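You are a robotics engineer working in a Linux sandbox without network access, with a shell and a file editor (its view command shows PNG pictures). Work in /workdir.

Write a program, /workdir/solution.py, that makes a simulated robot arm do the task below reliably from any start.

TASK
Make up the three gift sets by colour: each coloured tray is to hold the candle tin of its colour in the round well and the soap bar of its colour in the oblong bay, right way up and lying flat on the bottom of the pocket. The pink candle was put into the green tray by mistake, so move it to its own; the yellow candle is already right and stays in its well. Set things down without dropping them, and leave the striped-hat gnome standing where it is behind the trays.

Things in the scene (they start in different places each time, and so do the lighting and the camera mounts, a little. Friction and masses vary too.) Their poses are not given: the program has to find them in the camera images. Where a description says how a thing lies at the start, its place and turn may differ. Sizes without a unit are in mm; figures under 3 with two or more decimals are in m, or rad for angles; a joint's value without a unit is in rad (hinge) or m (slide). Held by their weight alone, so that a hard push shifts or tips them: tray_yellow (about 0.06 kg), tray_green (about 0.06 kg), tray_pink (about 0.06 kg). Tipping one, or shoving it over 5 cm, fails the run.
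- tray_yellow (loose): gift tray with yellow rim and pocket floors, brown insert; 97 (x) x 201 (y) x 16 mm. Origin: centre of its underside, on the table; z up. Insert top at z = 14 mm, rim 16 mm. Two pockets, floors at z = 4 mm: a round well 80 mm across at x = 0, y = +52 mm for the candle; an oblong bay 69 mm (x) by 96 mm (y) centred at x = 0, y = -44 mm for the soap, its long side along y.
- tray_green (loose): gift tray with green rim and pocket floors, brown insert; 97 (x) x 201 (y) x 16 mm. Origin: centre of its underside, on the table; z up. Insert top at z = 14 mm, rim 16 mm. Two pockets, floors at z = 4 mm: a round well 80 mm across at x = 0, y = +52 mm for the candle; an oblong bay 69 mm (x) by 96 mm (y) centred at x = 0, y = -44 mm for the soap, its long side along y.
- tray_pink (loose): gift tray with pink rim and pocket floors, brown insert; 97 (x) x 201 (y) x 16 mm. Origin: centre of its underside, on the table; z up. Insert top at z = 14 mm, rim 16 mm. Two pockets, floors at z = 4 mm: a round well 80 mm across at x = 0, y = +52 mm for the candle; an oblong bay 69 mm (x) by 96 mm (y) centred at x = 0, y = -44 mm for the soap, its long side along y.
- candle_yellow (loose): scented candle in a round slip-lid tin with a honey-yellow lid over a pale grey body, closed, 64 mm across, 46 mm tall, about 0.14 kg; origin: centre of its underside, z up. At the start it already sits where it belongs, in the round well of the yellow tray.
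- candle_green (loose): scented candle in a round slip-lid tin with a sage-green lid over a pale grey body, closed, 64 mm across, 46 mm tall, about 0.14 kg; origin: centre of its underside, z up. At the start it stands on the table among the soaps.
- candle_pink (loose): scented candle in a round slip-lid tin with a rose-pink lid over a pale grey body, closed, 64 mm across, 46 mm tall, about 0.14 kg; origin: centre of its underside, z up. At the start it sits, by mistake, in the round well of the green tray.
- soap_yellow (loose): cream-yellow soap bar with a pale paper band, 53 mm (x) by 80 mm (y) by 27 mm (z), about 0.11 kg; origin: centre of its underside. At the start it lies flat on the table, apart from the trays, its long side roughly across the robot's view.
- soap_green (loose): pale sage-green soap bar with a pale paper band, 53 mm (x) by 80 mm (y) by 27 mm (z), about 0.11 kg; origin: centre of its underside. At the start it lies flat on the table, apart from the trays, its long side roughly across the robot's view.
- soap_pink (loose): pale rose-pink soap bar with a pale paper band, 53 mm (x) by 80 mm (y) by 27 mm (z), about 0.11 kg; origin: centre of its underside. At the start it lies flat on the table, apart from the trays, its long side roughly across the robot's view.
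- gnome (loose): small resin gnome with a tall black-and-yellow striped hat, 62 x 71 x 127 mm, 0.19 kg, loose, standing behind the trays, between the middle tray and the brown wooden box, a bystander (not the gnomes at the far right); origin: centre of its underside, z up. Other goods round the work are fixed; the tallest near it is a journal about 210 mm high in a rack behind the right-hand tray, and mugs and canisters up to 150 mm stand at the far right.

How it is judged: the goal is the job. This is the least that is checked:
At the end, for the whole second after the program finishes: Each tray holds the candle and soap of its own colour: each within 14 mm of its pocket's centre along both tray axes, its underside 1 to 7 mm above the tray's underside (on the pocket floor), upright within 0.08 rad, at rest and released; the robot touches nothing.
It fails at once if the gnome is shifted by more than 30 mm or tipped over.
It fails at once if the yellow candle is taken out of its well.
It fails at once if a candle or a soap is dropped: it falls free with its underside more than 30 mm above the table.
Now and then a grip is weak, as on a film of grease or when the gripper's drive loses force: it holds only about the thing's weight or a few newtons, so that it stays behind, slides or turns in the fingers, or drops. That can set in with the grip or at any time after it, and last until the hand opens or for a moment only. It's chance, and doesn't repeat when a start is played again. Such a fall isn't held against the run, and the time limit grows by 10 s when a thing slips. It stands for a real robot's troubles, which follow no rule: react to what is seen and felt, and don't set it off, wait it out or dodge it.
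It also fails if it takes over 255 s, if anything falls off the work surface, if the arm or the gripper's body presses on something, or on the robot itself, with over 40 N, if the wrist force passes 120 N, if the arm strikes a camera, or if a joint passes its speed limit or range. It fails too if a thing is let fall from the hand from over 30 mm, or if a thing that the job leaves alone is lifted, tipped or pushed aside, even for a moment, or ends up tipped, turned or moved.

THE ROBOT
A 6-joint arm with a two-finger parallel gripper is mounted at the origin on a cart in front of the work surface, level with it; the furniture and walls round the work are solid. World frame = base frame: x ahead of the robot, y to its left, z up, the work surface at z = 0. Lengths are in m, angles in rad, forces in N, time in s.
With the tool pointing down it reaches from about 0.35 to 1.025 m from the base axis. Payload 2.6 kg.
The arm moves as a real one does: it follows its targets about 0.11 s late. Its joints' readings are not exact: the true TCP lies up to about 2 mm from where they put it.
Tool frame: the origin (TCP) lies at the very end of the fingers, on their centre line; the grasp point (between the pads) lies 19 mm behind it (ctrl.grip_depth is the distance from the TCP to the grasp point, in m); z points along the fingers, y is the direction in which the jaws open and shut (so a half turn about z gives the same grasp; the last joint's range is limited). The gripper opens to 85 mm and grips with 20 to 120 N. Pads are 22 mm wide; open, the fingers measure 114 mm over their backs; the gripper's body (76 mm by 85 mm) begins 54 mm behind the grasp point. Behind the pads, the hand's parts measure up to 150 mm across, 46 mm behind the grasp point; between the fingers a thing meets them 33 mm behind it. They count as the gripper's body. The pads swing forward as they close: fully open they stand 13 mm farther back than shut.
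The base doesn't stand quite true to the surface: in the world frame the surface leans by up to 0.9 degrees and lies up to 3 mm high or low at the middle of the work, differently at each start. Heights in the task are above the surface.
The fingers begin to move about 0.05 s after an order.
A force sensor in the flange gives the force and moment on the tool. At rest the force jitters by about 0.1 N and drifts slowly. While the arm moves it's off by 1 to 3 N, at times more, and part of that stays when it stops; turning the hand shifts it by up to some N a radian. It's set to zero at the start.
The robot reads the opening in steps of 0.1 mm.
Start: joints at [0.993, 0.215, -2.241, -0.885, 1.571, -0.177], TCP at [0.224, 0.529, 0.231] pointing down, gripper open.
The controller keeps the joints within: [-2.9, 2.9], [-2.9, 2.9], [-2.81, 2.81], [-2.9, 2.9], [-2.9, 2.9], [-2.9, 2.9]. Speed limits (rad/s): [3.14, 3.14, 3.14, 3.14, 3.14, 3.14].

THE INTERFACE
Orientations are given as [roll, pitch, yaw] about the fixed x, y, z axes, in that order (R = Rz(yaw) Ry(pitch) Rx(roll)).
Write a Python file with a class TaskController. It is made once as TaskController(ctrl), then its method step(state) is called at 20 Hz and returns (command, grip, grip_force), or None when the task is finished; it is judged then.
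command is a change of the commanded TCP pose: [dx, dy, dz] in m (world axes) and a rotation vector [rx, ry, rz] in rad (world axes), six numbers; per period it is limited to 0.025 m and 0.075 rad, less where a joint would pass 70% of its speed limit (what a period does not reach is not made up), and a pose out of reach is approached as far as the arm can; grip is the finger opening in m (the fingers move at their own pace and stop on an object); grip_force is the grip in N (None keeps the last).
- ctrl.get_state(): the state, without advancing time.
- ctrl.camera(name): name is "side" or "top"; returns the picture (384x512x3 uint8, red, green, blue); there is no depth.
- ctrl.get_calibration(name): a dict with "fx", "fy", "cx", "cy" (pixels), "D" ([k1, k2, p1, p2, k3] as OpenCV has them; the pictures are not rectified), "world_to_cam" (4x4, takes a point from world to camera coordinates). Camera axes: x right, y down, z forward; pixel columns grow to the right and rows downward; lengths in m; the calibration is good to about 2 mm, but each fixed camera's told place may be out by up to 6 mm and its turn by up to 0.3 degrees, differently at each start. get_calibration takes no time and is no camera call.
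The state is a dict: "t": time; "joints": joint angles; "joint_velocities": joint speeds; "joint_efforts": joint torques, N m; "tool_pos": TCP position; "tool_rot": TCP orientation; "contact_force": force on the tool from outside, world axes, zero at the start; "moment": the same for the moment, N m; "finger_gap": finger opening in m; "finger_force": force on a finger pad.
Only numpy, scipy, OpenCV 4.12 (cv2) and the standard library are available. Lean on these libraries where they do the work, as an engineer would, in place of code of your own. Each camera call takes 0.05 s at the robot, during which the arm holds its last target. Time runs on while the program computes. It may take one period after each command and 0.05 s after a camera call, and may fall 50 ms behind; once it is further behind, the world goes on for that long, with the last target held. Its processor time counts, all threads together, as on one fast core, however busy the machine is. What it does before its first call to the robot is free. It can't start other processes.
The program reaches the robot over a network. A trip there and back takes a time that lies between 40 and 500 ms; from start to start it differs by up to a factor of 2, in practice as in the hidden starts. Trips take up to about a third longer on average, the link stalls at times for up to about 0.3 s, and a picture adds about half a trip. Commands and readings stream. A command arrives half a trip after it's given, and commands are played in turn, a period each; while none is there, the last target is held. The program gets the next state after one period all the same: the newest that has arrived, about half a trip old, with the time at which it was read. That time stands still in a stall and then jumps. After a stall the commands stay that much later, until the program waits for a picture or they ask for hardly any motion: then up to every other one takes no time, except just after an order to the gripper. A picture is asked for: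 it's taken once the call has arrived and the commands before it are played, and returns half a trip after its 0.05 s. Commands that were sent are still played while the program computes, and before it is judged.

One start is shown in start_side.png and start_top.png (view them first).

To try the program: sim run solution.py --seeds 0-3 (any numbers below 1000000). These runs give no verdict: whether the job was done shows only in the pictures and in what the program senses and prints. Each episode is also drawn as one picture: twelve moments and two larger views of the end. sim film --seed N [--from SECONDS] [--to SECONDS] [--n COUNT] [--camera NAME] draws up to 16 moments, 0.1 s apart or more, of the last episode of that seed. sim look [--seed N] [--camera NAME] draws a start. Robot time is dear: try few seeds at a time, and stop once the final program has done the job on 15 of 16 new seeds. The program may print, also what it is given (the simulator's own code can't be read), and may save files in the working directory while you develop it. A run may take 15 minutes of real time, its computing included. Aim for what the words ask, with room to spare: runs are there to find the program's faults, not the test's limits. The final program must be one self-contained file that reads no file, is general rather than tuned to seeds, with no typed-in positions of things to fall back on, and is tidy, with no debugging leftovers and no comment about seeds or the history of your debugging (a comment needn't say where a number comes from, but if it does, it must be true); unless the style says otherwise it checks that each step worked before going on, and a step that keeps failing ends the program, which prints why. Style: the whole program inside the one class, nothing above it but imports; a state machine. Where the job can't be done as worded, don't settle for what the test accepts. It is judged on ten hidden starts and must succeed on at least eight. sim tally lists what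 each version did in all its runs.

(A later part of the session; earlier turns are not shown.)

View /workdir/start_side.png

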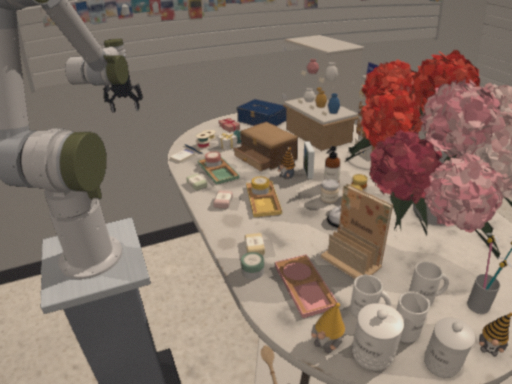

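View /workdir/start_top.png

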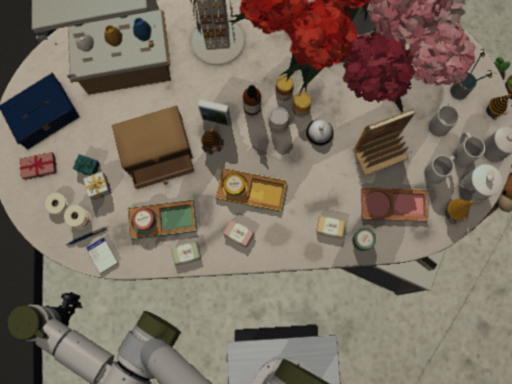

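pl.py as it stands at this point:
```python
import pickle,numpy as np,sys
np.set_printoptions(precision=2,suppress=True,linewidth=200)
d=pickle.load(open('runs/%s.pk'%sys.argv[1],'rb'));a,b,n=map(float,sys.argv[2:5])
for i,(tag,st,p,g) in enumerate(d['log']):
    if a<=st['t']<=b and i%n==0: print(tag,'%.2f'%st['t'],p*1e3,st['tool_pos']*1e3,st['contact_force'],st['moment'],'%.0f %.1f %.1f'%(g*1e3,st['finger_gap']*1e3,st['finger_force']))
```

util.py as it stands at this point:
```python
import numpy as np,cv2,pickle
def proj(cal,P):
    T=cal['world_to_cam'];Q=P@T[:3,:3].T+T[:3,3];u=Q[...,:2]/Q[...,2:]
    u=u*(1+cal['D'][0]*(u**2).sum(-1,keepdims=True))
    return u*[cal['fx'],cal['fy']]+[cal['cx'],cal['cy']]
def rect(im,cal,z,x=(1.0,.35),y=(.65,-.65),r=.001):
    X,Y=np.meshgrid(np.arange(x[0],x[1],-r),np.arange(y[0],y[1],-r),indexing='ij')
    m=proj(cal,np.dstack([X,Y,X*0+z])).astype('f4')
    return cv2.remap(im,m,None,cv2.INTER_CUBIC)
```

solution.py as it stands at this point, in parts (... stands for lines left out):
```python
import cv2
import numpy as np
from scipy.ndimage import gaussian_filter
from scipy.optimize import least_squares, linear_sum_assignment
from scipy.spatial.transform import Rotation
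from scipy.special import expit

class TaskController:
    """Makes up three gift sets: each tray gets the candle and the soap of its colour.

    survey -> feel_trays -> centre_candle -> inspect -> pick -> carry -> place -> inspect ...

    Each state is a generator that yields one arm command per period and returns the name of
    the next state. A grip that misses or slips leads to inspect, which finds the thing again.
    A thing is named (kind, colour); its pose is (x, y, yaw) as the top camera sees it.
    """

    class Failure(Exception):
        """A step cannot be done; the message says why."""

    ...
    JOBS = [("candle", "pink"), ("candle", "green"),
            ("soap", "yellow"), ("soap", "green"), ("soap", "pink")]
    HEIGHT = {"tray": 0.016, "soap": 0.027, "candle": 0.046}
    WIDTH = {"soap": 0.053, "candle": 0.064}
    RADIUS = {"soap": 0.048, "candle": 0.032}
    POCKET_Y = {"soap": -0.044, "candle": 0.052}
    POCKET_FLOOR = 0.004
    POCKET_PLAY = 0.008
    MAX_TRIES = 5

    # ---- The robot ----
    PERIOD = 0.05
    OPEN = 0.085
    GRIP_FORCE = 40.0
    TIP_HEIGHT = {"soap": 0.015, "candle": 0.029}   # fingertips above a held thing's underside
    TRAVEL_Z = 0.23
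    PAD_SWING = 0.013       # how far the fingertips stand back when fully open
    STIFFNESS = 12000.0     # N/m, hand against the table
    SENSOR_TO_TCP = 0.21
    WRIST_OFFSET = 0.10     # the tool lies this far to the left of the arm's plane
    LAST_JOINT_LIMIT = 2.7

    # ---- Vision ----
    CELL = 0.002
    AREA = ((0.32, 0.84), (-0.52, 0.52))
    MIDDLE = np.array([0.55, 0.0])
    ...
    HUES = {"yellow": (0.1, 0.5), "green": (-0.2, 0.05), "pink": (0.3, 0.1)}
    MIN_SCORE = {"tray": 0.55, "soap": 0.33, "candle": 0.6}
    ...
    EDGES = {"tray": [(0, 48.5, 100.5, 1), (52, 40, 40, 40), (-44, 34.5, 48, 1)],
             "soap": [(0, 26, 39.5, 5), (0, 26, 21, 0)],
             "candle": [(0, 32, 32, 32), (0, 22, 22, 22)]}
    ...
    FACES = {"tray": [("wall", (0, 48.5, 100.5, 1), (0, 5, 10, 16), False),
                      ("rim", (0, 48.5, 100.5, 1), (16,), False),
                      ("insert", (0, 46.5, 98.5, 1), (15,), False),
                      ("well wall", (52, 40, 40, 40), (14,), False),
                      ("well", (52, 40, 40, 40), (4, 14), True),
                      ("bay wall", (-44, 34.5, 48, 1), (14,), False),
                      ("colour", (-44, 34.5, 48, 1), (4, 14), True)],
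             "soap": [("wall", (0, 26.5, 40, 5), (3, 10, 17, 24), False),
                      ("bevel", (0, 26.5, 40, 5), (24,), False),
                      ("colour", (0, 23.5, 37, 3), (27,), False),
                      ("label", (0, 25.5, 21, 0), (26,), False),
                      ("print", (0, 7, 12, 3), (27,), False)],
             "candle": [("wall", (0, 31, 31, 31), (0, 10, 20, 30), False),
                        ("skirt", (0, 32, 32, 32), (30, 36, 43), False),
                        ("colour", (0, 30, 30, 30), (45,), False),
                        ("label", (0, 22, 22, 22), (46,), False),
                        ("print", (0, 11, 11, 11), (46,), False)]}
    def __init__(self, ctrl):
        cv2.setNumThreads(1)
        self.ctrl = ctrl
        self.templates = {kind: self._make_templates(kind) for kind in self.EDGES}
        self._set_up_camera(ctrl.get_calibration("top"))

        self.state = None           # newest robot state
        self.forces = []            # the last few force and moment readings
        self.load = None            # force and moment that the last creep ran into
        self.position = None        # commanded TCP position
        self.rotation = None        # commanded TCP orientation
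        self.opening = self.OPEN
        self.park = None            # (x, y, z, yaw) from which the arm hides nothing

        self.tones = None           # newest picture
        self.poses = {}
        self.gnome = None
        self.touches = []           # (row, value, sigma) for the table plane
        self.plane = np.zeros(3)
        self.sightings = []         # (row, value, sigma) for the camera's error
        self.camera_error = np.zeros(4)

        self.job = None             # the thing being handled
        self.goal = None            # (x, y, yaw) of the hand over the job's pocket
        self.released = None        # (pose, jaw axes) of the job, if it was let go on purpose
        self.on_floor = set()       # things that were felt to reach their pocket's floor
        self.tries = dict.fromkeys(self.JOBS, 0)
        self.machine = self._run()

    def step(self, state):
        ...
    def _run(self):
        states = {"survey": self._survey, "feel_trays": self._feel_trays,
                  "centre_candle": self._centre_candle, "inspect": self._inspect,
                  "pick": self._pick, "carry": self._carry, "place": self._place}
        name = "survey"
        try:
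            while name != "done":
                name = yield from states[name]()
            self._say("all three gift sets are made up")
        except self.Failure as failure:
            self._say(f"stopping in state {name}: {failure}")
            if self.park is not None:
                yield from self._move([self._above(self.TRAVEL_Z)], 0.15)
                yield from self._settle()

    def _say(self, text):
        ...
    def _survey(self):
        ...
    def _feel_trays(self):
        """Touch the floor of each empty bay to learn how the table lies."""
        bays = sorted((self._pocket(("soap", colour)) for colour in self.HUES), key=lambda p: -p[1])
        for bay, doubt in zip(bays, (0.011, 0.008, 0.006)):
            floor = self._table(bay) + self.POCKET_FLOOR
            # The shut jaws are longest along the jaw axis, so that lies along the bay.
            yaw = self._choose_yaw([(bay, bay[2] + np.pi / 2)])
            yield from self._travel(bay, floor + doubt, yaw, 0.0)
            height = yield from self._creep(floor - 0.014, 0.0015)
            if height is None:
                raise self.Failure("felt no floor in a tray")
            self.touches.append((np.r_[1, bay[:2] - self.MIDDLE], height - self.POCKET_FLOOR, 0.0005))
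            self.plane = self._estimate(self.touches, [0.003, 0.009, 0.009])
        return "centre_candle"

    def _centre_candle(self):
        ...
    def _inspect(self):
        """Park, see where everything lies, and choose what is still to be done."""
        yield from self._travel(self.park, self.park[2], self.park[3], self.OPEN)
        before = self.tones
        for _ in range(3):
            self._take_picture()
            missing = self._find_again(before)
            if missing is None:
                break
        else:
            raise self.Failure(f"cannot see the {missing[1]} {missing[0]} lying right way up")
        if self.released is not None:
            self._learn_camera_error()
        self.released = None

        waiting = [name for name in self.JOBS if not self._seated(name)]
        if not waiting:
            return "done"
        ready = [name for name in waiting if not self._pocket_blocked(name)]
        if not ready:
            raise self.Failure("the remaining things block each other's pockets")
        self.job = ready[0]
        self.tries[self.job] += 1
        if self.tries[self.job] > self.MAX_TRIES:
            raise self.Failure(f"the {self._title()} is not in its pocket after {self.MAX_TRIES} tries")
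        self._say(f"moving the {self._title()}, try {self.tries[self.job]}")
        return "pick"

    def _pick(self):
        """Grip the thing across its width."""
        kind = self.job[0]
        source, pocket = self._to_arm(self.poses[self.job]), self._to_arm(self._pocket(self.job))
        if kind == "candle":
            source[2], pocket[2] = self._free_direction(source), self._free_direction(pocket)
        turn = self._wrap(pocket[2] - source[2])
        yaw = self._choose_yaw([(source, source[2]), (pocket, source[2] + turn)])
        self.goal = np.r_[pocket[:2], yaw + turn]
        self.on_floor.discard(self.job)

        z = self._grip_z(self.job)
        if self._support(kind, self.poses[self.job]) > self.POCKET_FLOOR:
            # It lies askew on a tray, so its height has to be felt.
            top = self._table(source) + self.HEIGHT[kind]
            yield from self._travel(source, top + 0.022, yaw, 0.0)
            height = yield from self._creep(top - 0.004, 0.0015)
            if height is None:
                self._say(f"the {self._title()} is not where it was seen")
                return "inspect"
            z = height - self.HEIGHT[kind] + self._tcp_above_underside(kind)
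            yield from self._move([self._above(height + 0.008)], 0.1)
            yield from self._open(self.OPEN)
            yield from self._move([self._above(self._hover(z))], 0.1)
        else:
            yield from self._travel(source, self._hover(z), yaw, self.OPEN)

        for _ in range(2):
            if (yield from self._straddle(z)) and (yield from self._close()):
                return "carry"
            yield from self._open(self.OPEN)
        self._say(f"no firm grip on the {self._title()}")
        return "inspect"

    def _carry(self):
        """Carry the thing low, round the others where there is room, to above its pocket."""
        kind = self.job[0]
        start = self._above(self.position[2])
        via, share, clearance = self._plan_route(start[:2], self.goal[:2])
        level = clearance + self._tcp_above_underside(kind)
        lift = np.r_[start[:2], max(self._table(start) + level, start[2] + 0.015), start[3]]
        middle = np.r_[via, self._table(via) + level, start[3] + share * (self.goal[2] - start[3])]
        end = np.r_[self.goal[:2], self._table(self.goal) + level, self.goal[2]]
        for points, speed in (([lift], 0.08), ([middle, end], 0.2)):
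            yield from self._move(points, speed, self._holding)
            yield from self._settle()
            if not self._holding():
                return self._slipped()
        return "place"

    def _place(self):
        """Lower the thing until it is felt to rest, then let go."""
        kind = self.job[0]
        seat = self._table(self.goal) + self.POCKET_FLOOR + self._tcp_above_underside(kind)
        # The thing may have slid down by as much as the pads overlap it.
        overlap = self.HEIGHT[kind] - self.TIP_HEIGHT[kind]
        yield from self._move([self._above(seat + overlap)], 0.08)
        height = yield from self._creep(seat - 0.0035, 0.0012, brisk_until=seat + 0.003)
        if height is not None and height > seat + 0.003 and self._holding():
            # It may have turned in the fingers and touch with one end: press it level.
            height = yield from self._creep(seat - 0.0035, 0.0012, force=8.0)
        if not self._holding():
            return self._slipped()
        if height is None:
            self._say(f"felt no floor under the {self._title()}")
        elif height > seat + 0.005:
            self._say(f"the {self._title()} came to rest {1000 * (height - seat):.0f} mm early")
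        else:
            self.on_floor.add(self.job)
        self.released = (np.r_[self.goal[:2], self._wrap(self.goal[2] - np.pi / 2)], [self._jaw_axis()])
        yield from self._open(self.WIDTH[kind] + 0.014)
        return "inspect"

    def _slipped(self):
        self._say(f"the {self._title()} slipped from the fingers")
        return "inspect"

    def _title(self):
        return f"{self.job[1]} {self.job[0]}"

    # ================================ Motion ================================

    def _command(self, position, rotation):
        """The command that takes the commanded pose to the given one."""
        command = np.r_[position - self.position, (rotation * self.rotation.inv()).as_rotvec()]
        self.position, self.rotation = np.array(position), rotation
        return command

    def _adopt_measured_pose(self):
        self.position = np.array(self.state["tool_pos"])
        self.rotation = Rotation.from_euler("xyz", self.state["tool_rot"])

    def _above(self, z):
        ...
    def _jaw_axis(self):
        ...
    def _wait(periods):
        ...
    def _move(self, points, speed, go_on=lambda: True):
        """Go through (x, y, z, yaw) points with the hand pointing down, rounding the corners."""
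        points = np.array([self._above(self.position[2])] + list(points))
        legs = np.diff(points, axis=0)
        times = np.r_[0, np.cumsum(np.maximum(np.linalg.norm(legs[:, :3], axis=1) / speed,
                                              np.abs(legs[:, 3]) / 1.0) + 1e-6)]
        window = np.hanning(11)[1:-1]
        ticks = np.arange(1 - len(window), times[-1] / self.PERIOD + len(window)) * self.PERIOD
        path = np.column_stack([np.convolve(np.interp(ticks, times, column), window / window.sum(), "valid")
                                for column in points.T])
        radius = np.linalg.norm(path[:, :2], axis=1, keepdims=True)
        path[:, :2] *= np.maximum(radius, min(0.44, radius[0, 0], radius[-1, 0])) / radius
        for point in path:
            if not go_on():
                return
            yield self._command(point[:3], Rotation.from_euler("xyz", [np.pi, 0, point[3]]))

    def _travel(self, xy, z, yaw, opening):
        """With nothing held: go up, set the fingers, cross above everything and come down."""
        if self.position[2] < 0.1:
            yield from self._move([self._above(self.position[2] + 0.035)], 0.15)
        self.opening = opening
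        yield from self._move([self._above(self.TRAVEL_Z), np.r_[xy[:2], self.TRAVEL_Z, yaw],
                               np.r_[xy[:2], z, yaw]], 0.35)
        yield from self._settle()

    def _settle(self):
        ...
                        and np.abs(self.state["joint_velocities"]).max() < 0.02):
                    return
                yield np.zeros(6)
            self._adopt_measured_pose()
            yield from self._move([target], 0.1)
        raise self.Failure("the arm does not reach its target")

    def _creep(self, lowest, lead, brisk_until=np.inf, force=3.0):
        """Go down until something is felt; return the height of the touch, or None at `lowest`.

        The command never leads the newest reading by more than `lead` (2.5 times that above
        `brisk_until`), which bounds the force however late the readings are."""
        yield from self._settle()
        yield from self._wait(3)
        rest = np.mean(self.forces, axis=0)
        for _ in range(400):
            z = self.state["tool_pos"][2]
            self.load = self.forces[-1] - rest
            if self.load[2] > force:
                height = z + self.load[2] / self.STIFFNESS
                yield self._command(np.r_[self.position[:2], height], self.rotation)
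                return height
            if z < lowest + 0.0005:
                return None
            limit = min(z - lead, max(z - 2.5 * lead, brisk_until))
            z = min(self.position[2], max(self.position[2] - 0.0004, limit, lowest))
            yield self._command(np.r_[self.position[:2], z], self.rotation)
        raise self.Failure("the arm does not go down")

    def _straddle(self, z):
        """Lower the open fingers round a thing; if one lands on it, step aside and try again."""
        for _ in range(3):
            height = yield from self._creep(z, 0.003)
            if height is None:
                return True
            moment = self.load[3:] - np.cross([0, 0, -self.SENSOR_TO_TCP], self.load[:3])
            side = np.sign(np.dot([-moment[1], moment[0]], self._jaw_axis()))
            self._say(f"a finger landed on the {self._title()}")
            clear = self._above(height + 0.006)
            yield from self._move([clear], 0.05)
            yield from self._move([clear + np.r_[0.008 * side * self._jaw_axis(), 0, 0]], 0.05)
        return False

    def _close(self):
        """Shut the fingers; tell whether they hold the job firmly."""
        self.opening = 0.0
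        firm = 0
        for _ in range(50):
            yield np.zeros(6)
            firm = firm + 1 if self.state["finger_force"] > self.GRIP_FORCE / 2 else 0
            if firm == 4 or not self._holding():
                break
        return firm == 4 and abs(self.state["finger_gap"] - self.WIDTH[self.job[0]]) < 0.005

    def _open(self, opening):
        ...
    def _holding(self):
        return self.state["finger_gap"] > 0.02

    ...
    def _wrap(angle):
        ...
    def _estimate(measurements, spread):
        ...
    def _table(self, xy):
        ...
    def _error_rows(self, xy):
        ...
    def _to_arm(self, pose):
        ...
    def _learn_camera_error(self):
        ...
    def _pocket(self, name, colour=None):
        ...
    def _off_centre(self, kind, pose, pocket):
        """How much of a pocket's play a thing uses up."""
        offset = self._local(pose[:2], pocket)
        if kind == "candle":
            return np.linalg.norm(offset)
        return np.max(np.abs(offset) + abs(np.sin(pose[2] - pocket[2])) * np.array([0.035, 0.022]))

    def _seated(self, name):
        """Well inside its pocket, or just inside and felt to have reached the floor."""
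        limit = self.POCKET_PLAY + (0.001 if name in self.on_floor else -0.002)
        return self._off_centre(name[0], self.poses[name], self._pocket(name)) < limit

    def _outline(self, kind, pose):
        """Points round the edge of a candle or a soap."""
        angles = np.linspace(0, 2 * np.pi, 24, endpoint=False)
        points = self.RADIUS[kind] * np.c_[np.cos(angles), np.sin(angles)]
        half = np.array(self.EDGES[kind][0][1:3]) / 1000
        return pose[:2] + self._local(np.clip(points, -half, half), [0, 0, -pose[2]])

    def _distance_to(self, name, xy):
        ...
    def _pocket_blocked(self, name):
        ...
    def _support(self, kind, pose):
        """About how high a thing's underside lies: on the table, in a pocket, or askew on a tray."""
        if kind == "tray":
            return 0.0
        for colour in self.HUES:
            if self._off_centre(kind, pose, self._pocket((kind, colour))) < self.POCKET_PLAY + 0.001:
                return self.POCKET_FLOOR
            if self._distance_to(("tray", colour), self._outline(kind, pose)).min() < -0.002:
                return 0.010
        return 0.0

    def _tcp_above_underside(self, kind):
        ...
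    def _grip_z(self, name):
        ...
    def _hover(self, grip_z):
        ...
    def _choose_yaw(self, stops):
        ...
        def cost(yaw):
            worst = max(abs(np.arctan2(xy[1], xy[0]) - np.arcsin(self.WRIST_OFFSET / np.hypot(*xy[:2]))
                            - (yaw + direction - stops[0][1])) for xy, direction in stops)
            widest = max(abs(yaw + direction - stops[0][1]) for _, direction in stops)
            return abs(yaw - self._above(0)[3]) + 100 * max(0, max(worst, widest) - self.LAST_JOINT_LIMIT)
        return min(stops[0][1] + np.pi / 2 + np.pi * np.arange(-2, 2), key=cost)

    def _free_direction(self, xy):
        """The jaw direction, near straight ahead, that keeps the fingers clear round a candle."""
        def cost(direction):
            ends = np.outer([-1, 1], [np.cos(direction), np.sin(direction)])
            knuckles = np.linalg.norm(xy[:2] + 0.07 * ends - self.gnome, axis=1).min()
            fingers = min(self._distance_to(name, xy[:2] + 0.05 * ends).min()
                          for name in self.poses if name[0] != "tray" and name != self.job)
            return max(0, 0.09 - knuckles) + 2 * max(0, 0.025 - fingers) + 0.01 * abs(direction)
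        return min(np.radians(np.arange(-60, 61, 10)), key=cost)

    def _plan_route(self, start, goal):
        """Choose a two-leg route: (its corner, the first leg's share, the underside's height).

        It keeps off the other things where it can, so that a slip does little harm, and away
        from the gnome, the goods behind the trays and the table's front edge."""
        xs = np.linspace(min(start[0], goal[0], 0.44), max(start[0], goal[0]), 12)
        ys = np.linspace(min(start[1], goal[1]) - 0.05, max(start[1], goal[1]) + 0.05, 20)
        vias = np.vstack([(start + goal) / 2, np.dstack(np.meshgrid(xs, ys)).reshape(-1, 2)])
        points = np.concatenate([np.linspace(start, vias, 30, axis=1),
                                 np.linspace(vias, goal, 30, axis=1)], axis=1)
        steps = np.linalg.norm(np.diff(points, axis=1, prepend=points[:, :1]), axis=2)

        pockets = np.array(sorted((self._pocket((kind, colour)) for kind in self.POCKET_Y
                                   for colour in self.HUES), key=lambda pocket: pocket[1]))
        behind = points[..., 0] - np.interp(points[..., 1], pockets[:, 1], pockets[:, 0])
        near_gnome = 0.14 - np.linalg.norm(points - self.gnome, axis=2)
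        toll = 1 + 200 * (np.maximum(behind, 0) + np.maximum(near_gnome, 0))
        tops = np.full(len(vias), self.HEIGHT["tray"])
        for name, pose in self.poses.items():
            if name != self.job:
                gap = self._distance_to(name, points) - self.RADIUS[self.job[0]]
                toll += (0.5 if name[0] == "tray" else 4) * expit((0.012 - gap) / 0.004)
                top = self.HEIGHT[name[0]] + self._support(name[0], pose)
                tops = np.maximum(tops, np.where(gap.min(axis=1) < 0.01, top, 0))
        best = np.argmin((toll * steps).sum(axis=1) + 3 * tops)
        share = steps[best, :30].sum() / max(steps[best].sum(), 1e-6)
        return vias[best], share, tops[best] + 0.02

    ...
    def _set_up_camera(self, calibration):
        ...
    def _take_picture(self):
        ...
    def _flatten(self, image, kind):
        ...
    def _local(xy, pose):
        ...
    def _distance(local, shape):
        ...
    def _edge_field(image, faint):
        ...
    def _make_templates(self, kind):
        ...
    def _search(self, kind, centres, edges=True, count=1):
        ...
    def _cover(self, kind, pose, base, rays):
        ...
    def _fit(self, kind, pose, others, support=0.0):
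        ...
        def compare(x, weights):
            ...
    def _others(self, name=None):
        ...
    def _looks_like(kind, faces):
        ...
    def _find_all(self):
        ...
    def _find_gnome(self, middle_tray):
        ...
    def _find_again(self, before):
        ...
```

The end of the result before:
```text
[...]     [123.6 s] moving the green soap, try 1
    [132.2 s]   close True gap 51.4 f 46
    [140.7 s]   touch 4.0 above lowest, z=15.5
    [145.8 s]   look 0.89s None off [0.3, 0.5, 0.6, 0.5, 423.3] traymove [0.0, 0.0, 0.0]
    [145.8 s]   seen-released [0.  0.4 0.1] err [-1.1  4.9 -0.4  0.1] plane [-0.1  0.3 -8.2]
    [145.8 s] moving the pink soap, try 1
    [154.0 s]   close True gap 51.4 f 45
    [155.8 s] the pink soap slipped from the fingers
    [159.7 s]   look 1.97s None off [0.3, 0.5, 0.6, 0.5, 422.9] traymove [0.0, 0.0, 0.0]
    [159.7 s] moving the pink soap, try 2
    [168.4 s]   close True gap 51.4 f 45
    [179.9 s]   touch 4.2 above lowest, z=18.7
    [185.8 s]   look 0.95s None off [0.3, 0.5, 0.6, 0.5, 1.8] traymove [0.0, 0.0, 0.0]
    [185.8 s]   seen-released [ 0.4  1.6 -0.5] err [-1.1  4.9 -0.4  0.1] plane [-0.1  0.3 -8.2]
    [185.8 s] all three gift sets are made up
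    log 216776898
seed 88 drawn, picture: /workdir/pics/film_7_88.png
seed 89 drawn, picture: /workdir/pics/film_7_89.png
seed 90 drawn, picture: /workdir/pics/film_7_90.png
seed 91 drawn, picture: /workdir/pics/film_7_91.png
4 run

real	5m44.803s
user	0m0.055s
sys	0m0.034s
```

```bash
cd /workdir; python3 - <<'E'
s=open('solution.py').read()
def rep(a,b,n=1):
    global s
    assert s.count(a)==n,(s.count(a),a)
    s=s.replace(a,b)
rep("(0.011, 0.008, 0.006)","(0.013, 0.008, 0.007)")
rep("floor - 0.014, 0.0015","floor - 0.014, 0.002")
rep("top - 0.004, 0.0015","top - 0.004, 0.002")
rep("0.0035, 0.0012","0.0035, 0.0015",2)
rep("self._creep(z, 0.003)","self._creep(z, 0.0045)")
rep("self.position[2] - 0.0004","self.position[2] - 0.0006")
open('solution.py','w').write(s)
E
cat > inj.py <<'E'


class TaskController(TaskController):
    def step(s, st):
        r=super().step(st)
        if not hasattr(s,'_inj'):
            g=np.random.default_rng(); s._n=0
            s._inj={s.JOBS[k]:g.uniform(.015,.075) for k in (g.integers(0,2),*g.choice([2,3,4],2,replace=False))}
        if r is None: return r
        if s.job in s._inj and s.goal is not None and s.opening==0 and st['finger_force']>20 and s.tries[s.job]==1 and s.released is None and np.linalg.norm(s.position[:2]-s.goal[:2])<s._inj[s.job] and s._tag=='':
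            s._say('  INJECT drop at %.0f mm'%(s._inj.pop(s.job)*1e3)); s._n=5
        if s._n>0:
            s._n-=1; return r[0],s.WIDTH[s.job[0]]+.006,r[2]
        return r
E
cat solution.py wrap.py inj.py > drop_test.py; sim run drop_test.py --seeds 95-97
```

```text
seed 95: ran (226.15 s, 6.57 s of it while the program computed)
  peaks (forces smoothed over 0.04 s; joint_speed as a share of its limit): {'wrist_N': 15.96, 'joint_speed': 0.67}
  printed:
    [ 12.9 s]   touch 14.1 above lowest, z=4.1
    [ 20.4 s]   touch 15.4 above lowest, z=5.5
    [ 28.1 s]   touch 14.3 above lowest, z=6.8
    [ 38.0 s]   close True gap 62.1 f 44
    [ 46.6 s]   close True gap 61.7 f 44
    [ 51.9 s]   look 1.21s None off [606.6, 501.4, 295.8, 466.7, 234.8] traymove [0.4, 0.1, 0.2]
    [ 51.9 s]   seen-released [  0.7 -10.5   0. ] err [  0.7 -10.3   0.1  -0.2] plane [ 1.   1.6 -4.6]
    [ 51.9 s] moving the pink candle, try 1
    [ 62.2 s]   close True gap 61.9 f 44
    [ 74.2 s]   touch 4.8 above lowest, z=27.3
    [ 78.7 s]   look 1.11s None off [0.8, 501.5, 295.8, 466.8, 234.7] traymove [0.0, 0.1, 0.1]
    [ 78.7 s]   seen-released [ 0.7 -0.2 -0. ] err [  1.  -10.4  -0.1   0.2] plane [ 1.   1.6 -4.6]
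    [ 78.7 s] moving the green candle, try 1
    [ 87.8 s]   close True gap 62.3 f 44
    [ 92.1 s]   INJECT drop at 46 mm
    [ 93.6 s] the green candle slipped from the fingers
    [ 98.5 s]   look 0.92s None off [0.8, 30.4, 295.8, 466.6, 234.7] traymove [0.0, 0.3, 0.0]
    [ 98.5 s] moving the green candle, try 2
    [106.7 s]   touch 19.7 above lowest, z=63.9
    [114.6 s]   close True gap 62.0 f 43
    [121.4 s]   touch 9.5 above lowest, z=34.6
    [122.0 s]   touch 9.4 above lowest, z=34.4
    [122.0 s] the green candle came to rest 6 mm early
    [127.8 s]   look 1.09s None off [0.7, 5.8, 295.8, 465.2, 234.8] traymove [0.0, 1.5, 0.0]
    [127.8 s]   seen-released [-4.   6.5  0. ] err [  1.  -10.4  -0.1   0.2] plane [ 1.   1.6 -4.6]
    [127.8 s] moving the yellow soap, try 1
    [137.1 s]   close True gap 51.4 f 46
    [140.9 s]   INJECT drop at 24 mm
    [142.1 s] the yellow soap slipped from the fingers
    [146.6 s]   look 1.28s None off [0.7, 5.6, 5.5, 465.2, 234.8] traymove [0.1, 0.0, 0.0]
    [146.6 s] moving the green soap, try 1
    [155.6 s]   close True gap 51.4 f 46
    [160.0 s]   INJECT drop at 41 mm
    [161.4 s] the green soap slipped from the fingers
    [166.6 s]   look 2.10s None off [0.8, 5.4, 5.6, 25.0, 234.7] traymove [0.0, 0.1, 0.0]
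    [166.6 s] moving the green soap, try 2
    [177.7 s]   touch 15.2 above lowest, z=40.8
    [184.4 s]   close True gap 51.4 f 42
    [192.7 s]   touch 5.9 above lowest, z=19.9
    [198.7 s]   look 0.95s None off [0.7, 5.5, 5.5, 5.3, 234.8] traymove [0.0, 0.1, 0.0]
    [198.7 s]   seen-released [-5.3 -1.6  0.1] err [  1.  -10.4  -0.1   0.2] plane [ 1.   1.6 -4.6]
    [198.7 s] moving the pink soap, try 1
    [207.9 s]   close True gap 51.4 f 46
    [218.3 s]   touch 4.3 above lowest, z=15.6
    [223.2 s]   look 0.88s None off [0.8, 5.4, 5.5, 5.3, 1.5] traymove [0.0, 0.0, 0.0]
    [223.2 s]   seen-released [-0.6 -1.6  0. ] err [  0.8 -10.4  -0.3   0. ] plane [ 1.   1.6 -4.6]
    [223.2 s] all three gift sets are made up
    log 217138950
seed 96: ran (94.69 s, 2.17 s of it while the program computed)
  peaks (forces smoothed over 0.04 s; joint_speed as a share of its limit): {'wrist_N': 30.1, 'joint_speed': 0.59}
  printed:
    [ 11.8 s]   touch 14.8 above lowest, z=4.8
    [ 17.7 s]   touch 16.7 above lowest, z=7.2
    [ 24.4 s]   touch 13.8 above lowest, z=8.4
    [ 33.1 s]   close True gap 62.3 f 44
    [ 40.6 s]   close True gap 61.7 f 44
    [ 45.4 s]   look 1.12s None off [325.2, 298.0, 360.4, 163.7, 390.7] traymove [0.8, 0.5, 0.6]
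    [ 45.4 s]   seen-released [-3.5 -3.6  0. ] err [-3.5 -3.5  0.1 -0. ] plane [ 2.2  5.4 -7.2]
    [ 45.4 s] moving the pink candle, try 1
    [ 53.8 s]   close True gap 61.0 f 44
    [ 63.2 s]   touch 4.2 above lowest, z=30.6
    [ 68.5 s]   look 0.96s None off [1.0, 298.2, 360.4, 163.8, 390.7] traymove [0.0, 0.1, 0.1]
    [ 68.5 s]   seen-released [ -0.8   0.8 -19.9] err [-3.7 -3.6 -0.4  0. ] plane [ 2.2  5.4 -7.2]
    [ 68.5 s] moving the green candle, try 1
    [ 76.2 s]   close True gap 62.3 f 44
    [ 79.2 s]   INJECT drop at 42 mm
    [ 88.0 s] stopping in state carry: the arm does not reach its target
    log 217138752
seed 97: ran (70.41 s, 1.71 s of it while the program computed)
  peaks (forces smoothed over 0.04 s; joint_speed as a share of its limit): {'wrist_N': 17.68, 'joint_speed': 0.54}
  printed:
    [ 10.9 s]   touch 17.7 above lowest, z=7.7
    [ 17.9 s]   touch 15.5 above lowest, z=7.1
    [ 24.2 s]   touch 15.8 above lowest, z=7.9
    [ 32.9 s]   close True gap 62.1 f 44
    [ 40.7 s]   close True gap 61.9 f 44
    [ 46.1 s]   look 1.17s None off [662.0, 358.2, 221.0, 110.0, 201.9] traymove [0.2, 0.4, 0.4]
    [ 46.1 s]   seen-released [ 1.5 -2.3  0. ] err [ 1.5 -2.3  0.  -0. ] plane [ 3.5 -3.8 -0.1]
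    [ 46.1 s] moving the pink candle, try 1
    [ 54.1 s]   close True gap 62.0 f 44
    [ 59.1 s]   INJECT drop at 64 mm
    [ 60.7 s] the pink candle slipped from the fingers
    [ 65.3 s]   look 0.12s ('candle', 'pink') off [662.0, 358.2, 221.0, 110.0, 201.9] traymove [0.0, 0.0, 0.0]
    [ 65.3 s]   look 0.13s ('candle', 'pink') off [662.0, 358.2, 221.0, 110.0, 201.9] traymove [0.0, 0.0, 0.0]
    [ 65.3 s]   look 0.11s ('candle', 'pink') off [662.0, 358.2, 221.0, 110.0, 201.9] traymove [0.0, 0.0, 0.0]
    [ 65.3 s] stopping in state inspect: cannot see the pink candle lying right way up
    log 217138963
seed 95 drawn, picture: /workdir/pics/film_10_95.png
seed 96 drawn, picture: /workdir/pics/film_10_96.png
seed 97 drawn, picture: /workdir/pics/film_10_97.png
3 run
```

```bash
cd /workdir; python3 pl.py 217138752 78.8 84 3; cat > pp.py <<'E'
import pickle,sys,cv2,numpy as np
from util import *
rows=[]
for a in sys.argv[1:]:
    i,k=a.split(':');d=pickle.load(open('runs/%s.pk'%i,'rb'));im=d['pics'][int(k)]['im']
    r=rect(im[...,::-1].copy(),d['cal'],.03,x=(.8,.36),y=(.5,-.5)).astype('f4');rows.append(np.clip(r*190/np.median(r,axis=(0,1)),0,255).astype('u1'))
if len(rows)%2: rows.append(rows[0]*0)
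cv2.imwrite('t.png',np.vstack([np.hstack(rows[i:i+2]) for i in range(0,len(rows),2)]))
E
python3 pp.py 217138963:2 217138950:3 217138950:4 217138950:6 217138950:7 217138950:8; sim film --seed 96 --from 79 --to 82 --n 12; sim film --seed 97 --from 59 --to 61 --n 12
```

View /workdir/t.png

```text
 78.95 [589.76  80.94  60.09] [491.08 136.    58.14] [-0.    1.   -0.97] [ 0.04  0.03 -0.03] 0 62.1 43.9
 79.08 [615.81  66.07  60.34] [513.94 122.79  58.11] [-1.27  0.31 -1.36] [ 0.03  0.04 -0.01] 0 62.1 43.9
 79.22 [641.85  53.82  60.56] [538.92 108.78  59.51] [ 0.34  0.58 -0.52] [ 0.03  0.02 -0.03] 0 62.1 43.9
 79.39 [665.27  53.61  60.69] [569.04  92.31  62.4 ] [-0.93  0.47 -0.75] [ 0.05  0.08 -0.02] 0 62.1 43.9
 79.55 [676.47  58.42  60.72] [595.57  76.83  62.55] [-0.16  1.09 -1.23] [ 0.01  0.03 -0.02] 0 62.1 43.9
 79.68 [677.65  59.11  60.72] [617.45  64.29  62.32] [ 0.3   0.99 -1.66] [-0.    0.04  0.  ] 0 62.1 43.9
 79.82 [677.65  59.11  60.72] [640.92  54.01  62.91] [-0.17 -0.4   1.29] [-0.03  0.03 -0.01] 0 69.9 0.0
 79.82 [677.65  59.11  60.72] [640.92  54.01  62.91] [-0.17 -0.4   1.29] [-0.03  0.03 -0.01] 0 69.9 0.0
 80.15 [677.65  59.11  60.72] [676.1   55.95  62.54] [-2.07  0.34  7.92] [-0.2   0.78  0.01] 0 43.4 28.5
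 80.30 [677.65  59.11  60.72] [677.21  57.11  62.53] [-3.47 -1.63  9.83] [-0.48  1.04  0.02] 0 42.5 39.3
 80.45 [677.65  59.11  60.72] [677.38  57.34  62.51] [-3.62 -2.09  9.88] [-0.51  1.05  0.03] 0 42.5 39.5
 80.60 [677.65  59.11  60.72] [677.38  57.35  62.5 ] [-3.54 -2.04  9.69] [-0.52  1.05  0.03] 0 42.5 39.5
 80.74 [677.65  59.11  60.72] [677.38  57.35  62.5 ] [-3.52 -2.15  9.79] [-0.52  1.05  0.03] 0 42.5 39.5
 80.88 [677.65  59.11  60.72] [677.39  57.35  62.51] [-3.86 -2.08  9.82] [-0.53  1.04  0.03] 0 42.5 39.5
 81.04 [677.65  59.11  60.72] [677.38  57.35  62.5 ] [-3.62 -2.16  9.9 ] [-0.53  1.05  0.03] 0 42.5 39.5
 81.19 [677.65  59.11  60.72] [677.39  57.35  62.51] [-3.44 -2.01  9.75] [-0.52  1.05  0.04] 0 42.5 39.5
 81.34 [677.65  59.11  60.72] [677.38  57.35  62.51] [-3.36 -1.91  9.56] [-0.52  1.05  0.03] 0 42.5 39.5
 81.48 [677.65  59.11  60.72] [677.38  57.35  62.51] [-3.57 -2.06  9.6 ] [-0.52  1.05  0.02] 0 42.5 39.5
 81.63 [677.65  59.11  60.72] [677.39  57.35  62.51] [-3.37 -2.04 10.  ] [-0.52  1.04  0.03] 0 42.5 39.5
 81.78 [677.65  59.11  60.72] [677.39  57.35  62.51] [-3.65 -2.14  9.72] [-0.52  1.05  0.03] 0 42.5 39.5
 81.93 [677.65  59.11  60.72] [677.39  57.35  62.51] [-3.46 -2.05  9.74] [-0.52  1.05  0.03] 0 42.5 39.5
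 82.09 [677.41  57.51  62.36] [677.39  57.36  62.51] [-3.54 -1.99  9.87] [-0.52  1.05  0.03] 0 42.5 39.5
 82.24 [677.54  58.41  61.44] [677.39  57.36  62.51] [-3.6  -2.02  9.81] [-0.52  1.05  0.03] 0 42.5 39.5
 82.34 [677.64  59.08  60.75] [677.39  57.36  62.51] [-3.59 -2.01  9.66] [-0.52  1.05  0.03] 0 42.5 39.5
 82.53 [677.65  59.11  60.72] [677.48  57.35  62.43] [-3.55 -2.18 11.88] [-0.53  1.12  0.04] 0 42.5 40.1
 82.70 [677.65  59.11  60.72] [677.66  57.33  62.4 ] [-4.54 -1.91 11.84] [-0.54  1.32  0.02] 0 42.5 40.5
 82.84 [677.65  59.11  60.72] [678.1   57.91  62.16] [-6.72 -2.5  18.49] [-0.75  2.04  0.03] 0 42.5 43.7
 82.95 [677.65  59.11  60.72] [678.35  58.18  62.09] [-7.09 -3.04 20.06] [-0.79  2.12  0.02] 0 42.5 44.3
 83.12 [677.65  59.11  60.72] [678.37  58.23  62.08] [-7.23 -3.08 20.51] [-0.8   2.16  0.02] 0 42.5 44.4
 83.30 [677.65  59.11  60.72] [678.37  58.23  62.08] [-7.42 -3.   20.05] [-0.8   2.15  0.02] 0 42.5 44.4
 83.40 [677.65  59.11  60.72] [678.38  58.22  62.08] [-6.98 -3.07 20.41] [-0.8   2.17  0.02] 0 42.5 44.4
 83.60 [677.65  59.11  60.72] [678.37  58.22  62.08] [-7.06 -3.1  20.31] [-0.8   2.17  0.02] 0 42.5 44.4
 83.75 [677.65  59.11  60.72] [678.37  58.22  62.08] [-7.37 -3.09 20.42] [-0.8   2.17  0.02] 0 42.5 44.4
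 83.88 [677.65  59.11  60.72] [678.38  58.22  62.08] [-7.31 -2.96 20.44] [-0.8   2.17  0.03] 0 42.5 44.4
picture: /workdir/pics/part_0_96.png
picture: /workdir/pics/part_1_97.png
```

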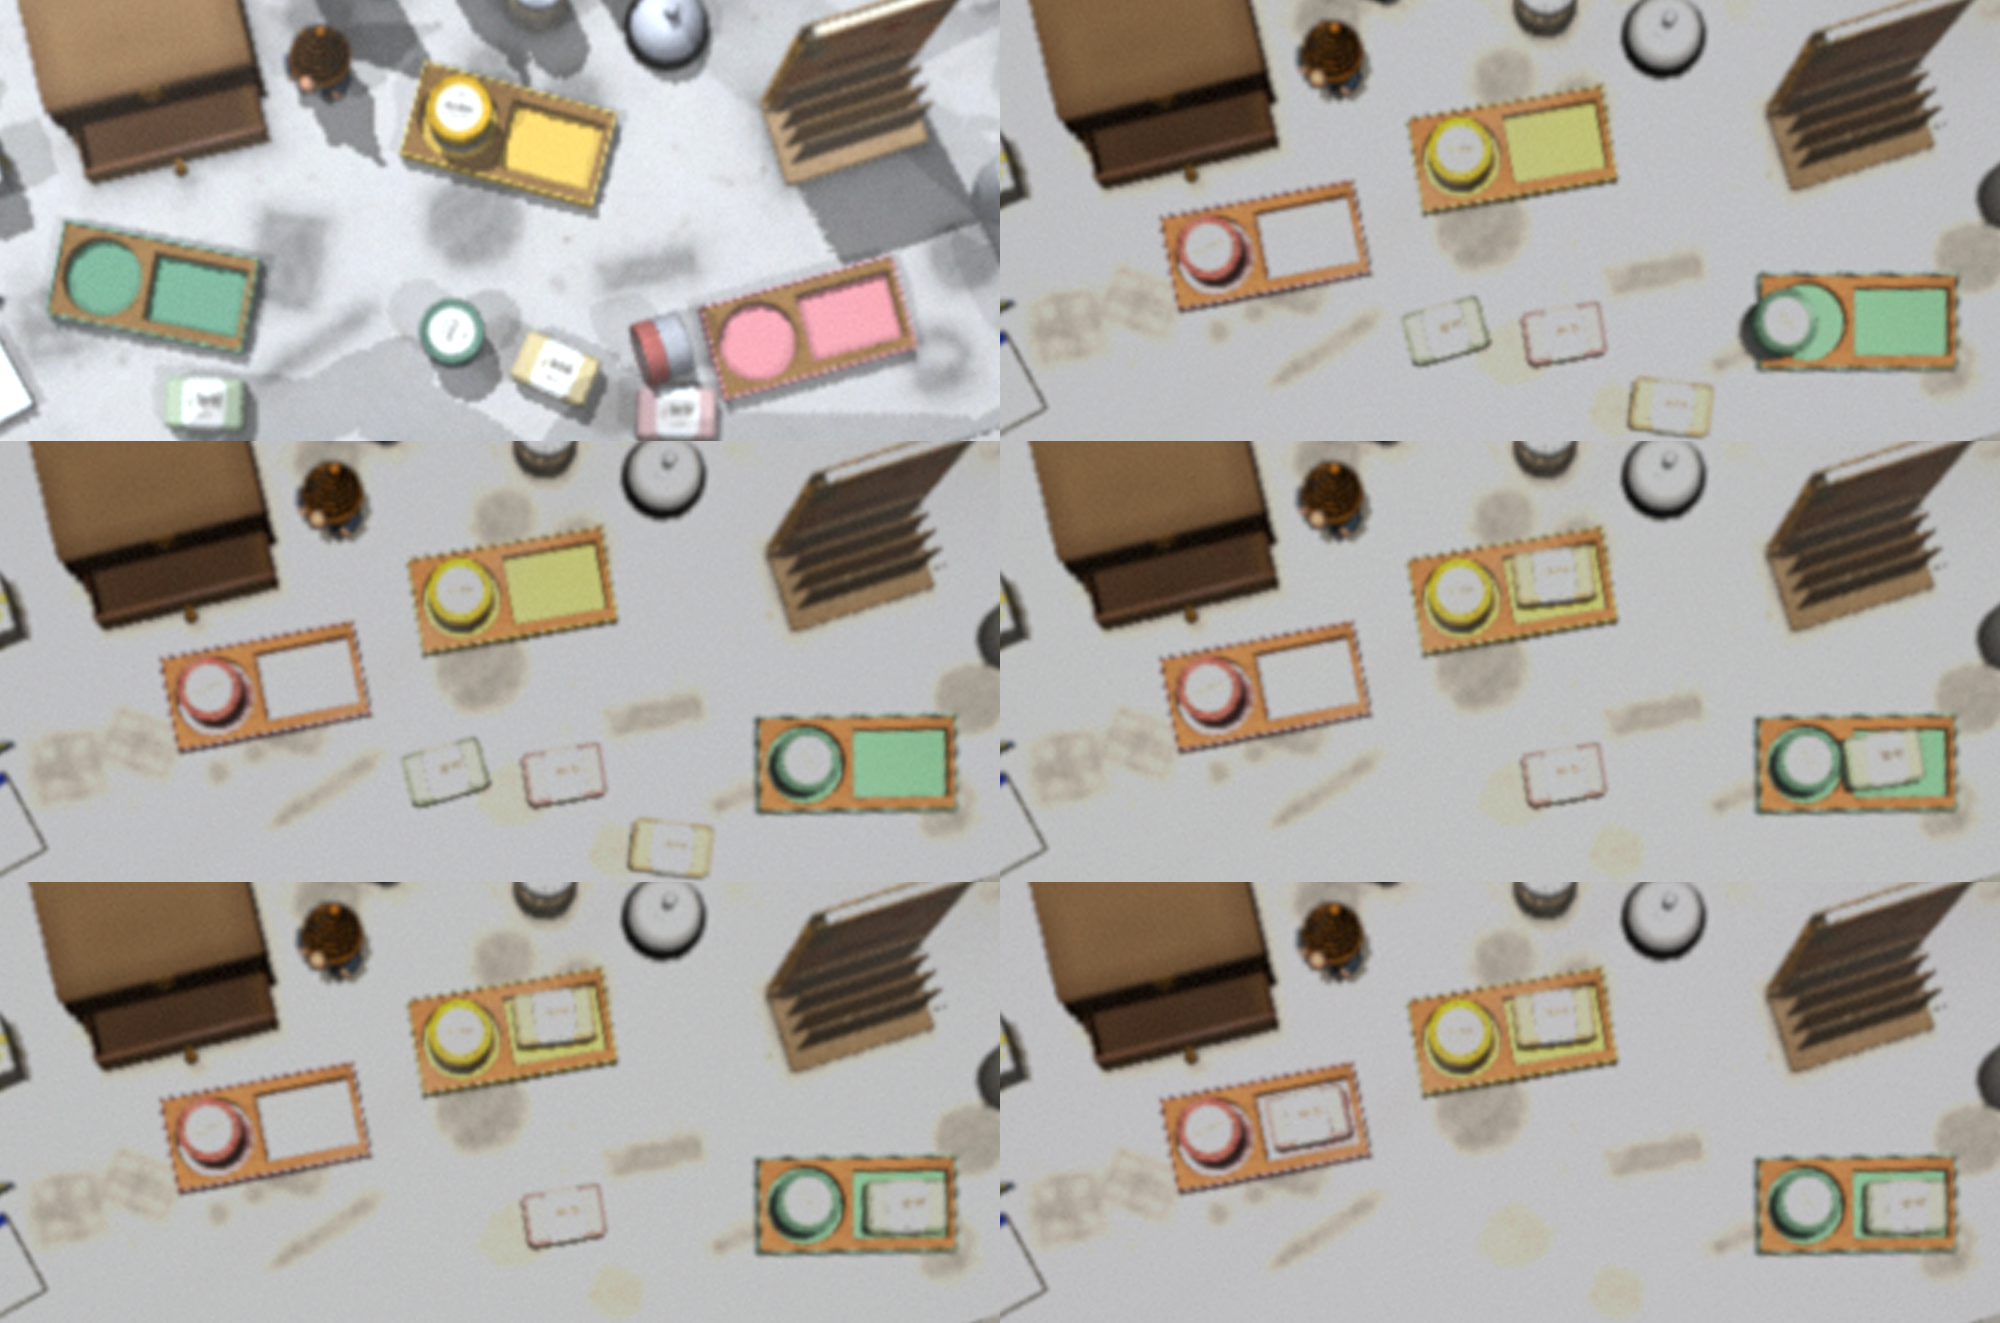

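```bash
cd /workdir; python3 - <<'E'
import pickle,numpy as np,glob
for f in sorted(glob.glob('runs/*')):
    d=pickle.load(open(f,'rb'));v=np.abs([l[1]['joint_velocities'] for l in d['log']]);q=np.array([l[1]['joints'] for l in d['log']]);i=v.max(1).argmax()
    print(f,v.max(0).round(2),np.abs(q).max(0).round(2),d['log'][i][1]['tool_pos'].round(2))
s=open('solution.py').read()
def rep(a,b,n=1):
    global s
    assert s.count(a)==n,(s.count(a),a)
    s=s.replace(a,b)
def between(a,b,new):
    global s
    i=s.index(a);j=s.index(b,i);s=s[:i]+new+s[j:]
between('    def _pick(self):','    def _title(self):','''    def _pick(self):
        """Grip the thing across its width."""
        kind, seen = self.job[0], self.poses[self.job]
        source, pocket = self._to_arm(seen), self._to_arm(self._pocket(self.job))
        # A thing that leans on a pocket's edge can look centred, so in doubt its top is felt.
        in_doubt = self._in_pocket(self.job) or self._support(kind, seen) > self.POCKET_FLOOR
        if kind == "candle":
            source[2] = self._free_direction(seen, self._slope(seen) if in_doubt else None)
            pocket[2] = self._free_direction(self._pocket(self.job))
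        turn = self._wrap(pocket[2] - source[2])
        yaw = self._choose_yaw([(source, source[2]), (pocket, source[2] + turn)])
        self.goal = np.r_[pocket[:2], yaw + turn]
        self.on_floor.discard(self.job)

        z = self._grip_z(self.job)
        if in_doubt:
            top = self._table(source) + self.HEIGHT[kind]
            yield from self._travel(source, top + (0.016 if self._in_pocket(self.job) else 0.024), yaw, 0.0)
            height = yield from self._creep(top - 0.004, 0.002)
            if height is None:
                self._say(f"the {self._title()} is not where it was seen")
                return "inspect"
            if self._in_pocket(self.job) and height < top + self.POCKET_FLOOR + 0.0025:
                self._say(f"the {self._title()} is felt to lie flat in its pocket")
                self.on_floor.add(self.job)
                return "inspect"
            z = height - self.HEIGHT[kind] + self._tcp_above_underside(kind)
            yield from self._move([self._above(height + 0.008)], 0.1)
            yield from self._settle()
            yield from self._open(self.OPEN)
            yield from self._move([self._above(self._hover(z))], 0.1)
        else:
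            yield from self._travel(source, self._hover(z), yaw, self.OPEN)

        for _ in range(2):
            if (yield from self._straddle(z)) and (yield from self._close()):
                return "carry"
            yield from self._open(self.OPEN)
        self._say(f"no firm grip on the {self._title()}")
        return "inspect"

    def _carry(self):
        """Carry the thing low, round the others where there is room, to above its pocket."""
        start = self._above(self.position[2])
        via, share, clearance = self._plan_route(start[:2], self.goal[:2])
        level = clearance + self._tcp_above_underside(self.job[0])
        lift = np.r_[start[:2], max(self._table(start) + level, start[2] + 0.015), start[3]]
        middle = np.r_[via, self._table(via) + level, start[3] + share * (self.goal[2] - start[3])]
        end = np.r_[self.goal[:2], self._table(self.goal) + level, self.goal[2]]
        for points, speed in (([lift], 0.08), ([middle, end], 0.2)):
            yield from self._move(points, speed, self._holding)
            yield from self._settle()
            if not self._holding():
                return "slipped"
        return "place"

    def _place(self):
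        """Lower the thing until it is felt to rest, then let go."""
        kind = self.job[0]
        seat = self._table(self.goal) + self.POCKET_FLOOR + self._tcp_above_underside(kind)
        # The thing may have slid down by as much as the pads overlap it.
        overlap = self.HEIGHT[kind] - self.TIP_HEIGHT[kind]
        yield from self._move([self._above(seat + overlap)], 0.08)
        height = yield from self._creep(seat - 0.0035, 0.0015, brisk_until=seat + 0.003)
        early = height is not None and height > seat + 0.003
        if early and self._holding():
            self._say(f"the {self._title()} touched {1000 * (height - seat):.0f} mm early")
            # It may have turned in the fingers and touch with one end: press it level.
            yield from self._creep(seat - 0.0035, 0.0015, force=8.0)
        if not self._holding():
            return "slipped"
        if height is not None and not early:
            self.on_floor.add(self.job)
        self.released = (np.r_[self.goal[:2], self._wrap(self.goal[2] - np.pi / 2)], [self._jaw_axis()])
        yield from self._open(self.WIDTH[kind] + 0.014)
        return "inspect"

    def _slipped(self):
        """The grip is lost. If the fingers still pinch the thing, set it down where it is."""
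        self._say(f"the {self._title()} slipped")
        yield from self._wait(10)
        if self.state["finger_gap"] > self.EMPTY_GAP:
            yield from self._creep(self._table(self.position) + self._tcp_above_underside(self.job[0]), 0.003)
            yield from self._open(self.OPEN)
        return "inspect"

''')
rep('''"place": self._place}''','''"place": self._place,
                  "slipped": self._slipped}''')
rep('''A grip that misses or slips leads to inspect, which finds the thing again.''','''A grip that misses or slips leads back to inspect, which finds the thing again.''')
rep("    GRIP_FORCE = 40.0\n","    EMPTY_GAP = 0.01\n    GRIP_FORCE = 40.0\n")
between('''        yield from self._move([self._above(self.TRAVEL_Z), np.r_''','    def _creep(','''        target = np.r_[xy[:2], z, yaw]
        yield from self._move([self._above(self.TRAVEL_Z), np.r_[xy[:2], self.TRAVEL_Z, yaw], target], 0.35)
        if not (yield from self._settle()):
            # The arm drops the part of a command that is too fast for a joint.
            self._adopt_measured_pose()
            yield from self._move([target], 0.1)
            if not (yield from self._settle()):
                raise self.Failure("the arm does not reach its target")

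    def _settle(self):
        """Wait for the readings to show the arm at rest on its target; tell whether they do."""
        for _ in range(60):
            turn = Rotation.from_euler("xyz", self.state["tool_rot"]) * self.rotation.inv()
            if (np.linalg.norm(self.state["tool_pos"] - self.position) < 0.001 and turn.magnitude() < 0.01
                    and np.abs(self.state["joint_velocities"]).max() < 0.02):
                return True
            yield np.zeros(6)
        return False

''')
rep('''firm == 4 or not self._holding():
                break
        return firm == 4 and abs(self.state["finger_gap"] - self.WIDTH[self.job[0]]) < 0.005''','''firm == 4 or self.state["finger_gap"] < self.EMPTY_GAP:
                break
        return firm == 4 and abs(self.state["finger_gap"] - self.WIDTH[self.job[0]]) < 0.005''')
rep('''self.state["finger_gap"] > 0.02''','''self.state["finger_gap"] > self.WIDTH[self.job[0]] - 0.008''')
between('    def _seated(','    def _outline(','''    def _in_pocket(self, name):
        return self._off_centre(name[0], self.poses[name], self._pocket(name)) < self.POCKET_PLAY + 0.002

''')
rep("if not self._seated(name)]","if not (name in self.on_floor and self._in_pocket(name))]")
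rep("self.POCKET_PLAY + 0.001:","self.POCKET_PLAY + 0.002:")
rep("# things that were felt to reach their pocket's floor","# things that were felt to lie on their pocket's floor")
between('    def _free_direction(','    def _plan_route(','''    def _slope(self, pose):
        """The direction in which the trays rise under a candle."""
        outline = self._outline("candle", pose)
        heights = np.zeros(len(outline))
        for colour in self.HUES:
            local = self._local(outline, self.poses["tray", colour])
            tray, well, bay = (expit(-self._distance(local, edge) / 0.003) for edge in self.EDGES["tray"])
            heights += self.HEIGHT["tray"] * tray - (self.HEIGHT["tray"] - self.POCKET_FLOOR) * (well + bay)
        x, y = heights @ (outline - pose[:2])
        return np.arctan2(y, x)

    def _free_direction(self, xy, slope=None):
        """A jaw direction that keeps the fingers clear round a candle.

        Straight ahead is preferred, or along a slope, where the jaws stand the candle upright."""
        def cost(direction):
            ends = np.outer([-1, 1], [np.cos(direction), np.sin(direction)])
            knuckles = np.linalg.norm(xy[:2] + 0.07 * ends - self.gnome, axis=1).min()
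            fingers = min(self._distance_to(name, xy[:2] + 0.05 * ends).min()
                          for name in self.poses if name[0] != "tray" and name != self.job)
            askew = 0.01 * abs(direction) if slope is None else 0.03 * abs(self._wrap(direction - slope))
            return max(0, 0.09 - knuckles) + 2 * max(0, 0.025 - fingers) + askew
        return min(np.radians(np.arange(-90, 90, 10)), key=cost)

''')
open('solution.py','w').write(s)
E
```

```text
runs/216340241.pk [1.03 1.88 0.67 2.02 0.08 1.2 ] [0.99 0.96 2.71 2.07 1.57 2.42] [0.41 0.16 0.14]
runs/216776860.pk [1.01 1.75 0.69 1.88 0.13 1.3 ] [0.99 0.94 2.69 2.01 1.57 2.31] [ 0.41 -0.19  0.14]
runs/216776864.pk [1.01 1.84 0.7  1.99 0.09 1.2 ] [0.99 0.95 2.71 2.04 1.57 2.54] [ 0.41 -0.17  0.14]
runs/216776867.pk [1.01 1.73 0.66 1.84 0.1  1.24] [0.99 0.92 2.66 1.99 1.57 2.52] [ 0.45 -0.05  0.13]
runs/216776898.pk [1.04 1.69 0.72 1.81 0.05 1.23] [0.99 0.93 2.66 1.98 1.57 2.35] [0.46 0.03 0.14]
runs/217138752.pk [0.87 1.72 0.57 1.86 0.12 1.2 ] [0.99 0.89 2.68 1.97 1.58 2.52] [0.41 0.18 0.15]
runs/217138950.pk [1.02 1.98 0.7  2.11 0.15 1.73] [0.99 0.98 2.74 2.11 1.57 2.54] [ 0.4  -0.16  0.14]
runs/217138963.pk [0.96 1.55 0.59 1.68 0.05 1.13] [0.99 0.88 2.62 1.87 1.57 2.28] [0.47 0.05 0.14]
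```

```bash
cd /workdir; python3 - <<'E'
import pickle,numpy as np,glob
t=pickle.load(open('t3.pk','rb'))
print(sorted((round(min(np.hypot(*p[:2]) for p in P.values()),3),s) for s,P,_ in t)[:8])
print('far middle',sorted(((round(max(p[0] for n,p in P.items() if n[0]=='tray'),3),s) for s,P,_ in t),reverse=True)[:8])
R=[(s,min((p for n,p in P.items() if n[0]=='tray'),key=lambda p:p[1])) for s,P,_ in t]
print('mug',sorted((round(np.hypot(p[0]+.044*np.sin(p[2])+.06*np.cos(p[2])-.62,p[1]-.044*np.cos(p[2])+.06*np.sin(p[2])+.515),3),s) for s,p in R)[:5])
print('rack',sorted(((round(p[0],3),s) for s,p in R),reverse=True)[:5])
R=[(s,max((p for n,p in P.items() if n[0]=='tray'),key=lambda p:p[1])) for s,P,_ in t]
print('box',sorted(((round(p[0],3),s) for s,p in R),reverse=True)[:5])
d=pickle.load(open('runs/217138950.pk','rb'));a=np.array([np.r_[np.hypot(*l[1]['tool_pos'][:2]),l[1]['tool_pos'][2],l[1]['joints'][2]] for l in d['log']])
m=a[:,0]<.47;print(np.linalg.lstsq(np.c_[np.ones(m.sum()),a[m,0]-.43,a[m,1]-.23,(a[m,1]-.23)**2],a[m,2],rcond=None)[0])
s=open('solution.py').read()
a='''        times = np.r_[0, np.cumsum(np.maximum(np.linalg.norm(legs[:, :3], axis=1) / speed,
                                              np.abs(legs[:, 3]) / 1.0) + 1e-6)]
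'''
assert a in s
s=s.replace(a,'''        durations = np.max([np.linalg.norm(legs[:, :3], axis=1) / speed, np.abs(legs[:, 2]) / self.CLIMB_SPEED,
                            np.abs(legs[:, 3]) / self.TURN_SPEED], axis=0)
        times = np.r_[0, np.cumsum(durations + 1e-6)]
''').replace("    TRAVEL_Z = 0.23\n","    TRAVEL_Z = 0.23\n    CLIMB_SPEED = 0.28\n    TURN_SPEED = 1.0\n").replace("target], 0.35)","target], 0.4)")
open('solution.py','w').write(s)
E
```

```text
[(np.float64(0.427), 33), (np.float64(0.427), 90), (np.float64(0.428), 20), (np.float64(0.428), 47), (np.float64(0.428), 68), (np.float64(0.429), 23), (np.float64(0.429), 26), (np.float64(0.429), 39)]
far middle [(np.float64(0.706), 39), (np.float64(0.685), 59), (np.float64(0.681), 69), (np.float64(0.681), 20), (np.float64(0.68), 0), (np.float64(0.679), 50), (np.float64(0.678), 21), (np.float64(0.677), 62)]
mug [(np.float64(0.087), 3), (np.float64(0.1), 83), (np.float64(0.101), 8), (np.float64(0.104), 21), (np.float64(0.107), 81)]
rack [(np.float64(0.545), 30), (np.float64(0.542), 78), (np.float64(0.542), 36), (np.float64(0.539), 13), (np.float64(0.538), 46)]
box [(np.float64(0.569), 96), (np.float64(0.567), 53), (np.float64(0.566), 95), (np.float64(0.563), 99), (np.float64(0.563), 85)]
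[-2.59961065  2.57800007  1.71895926  6.14695603]
```

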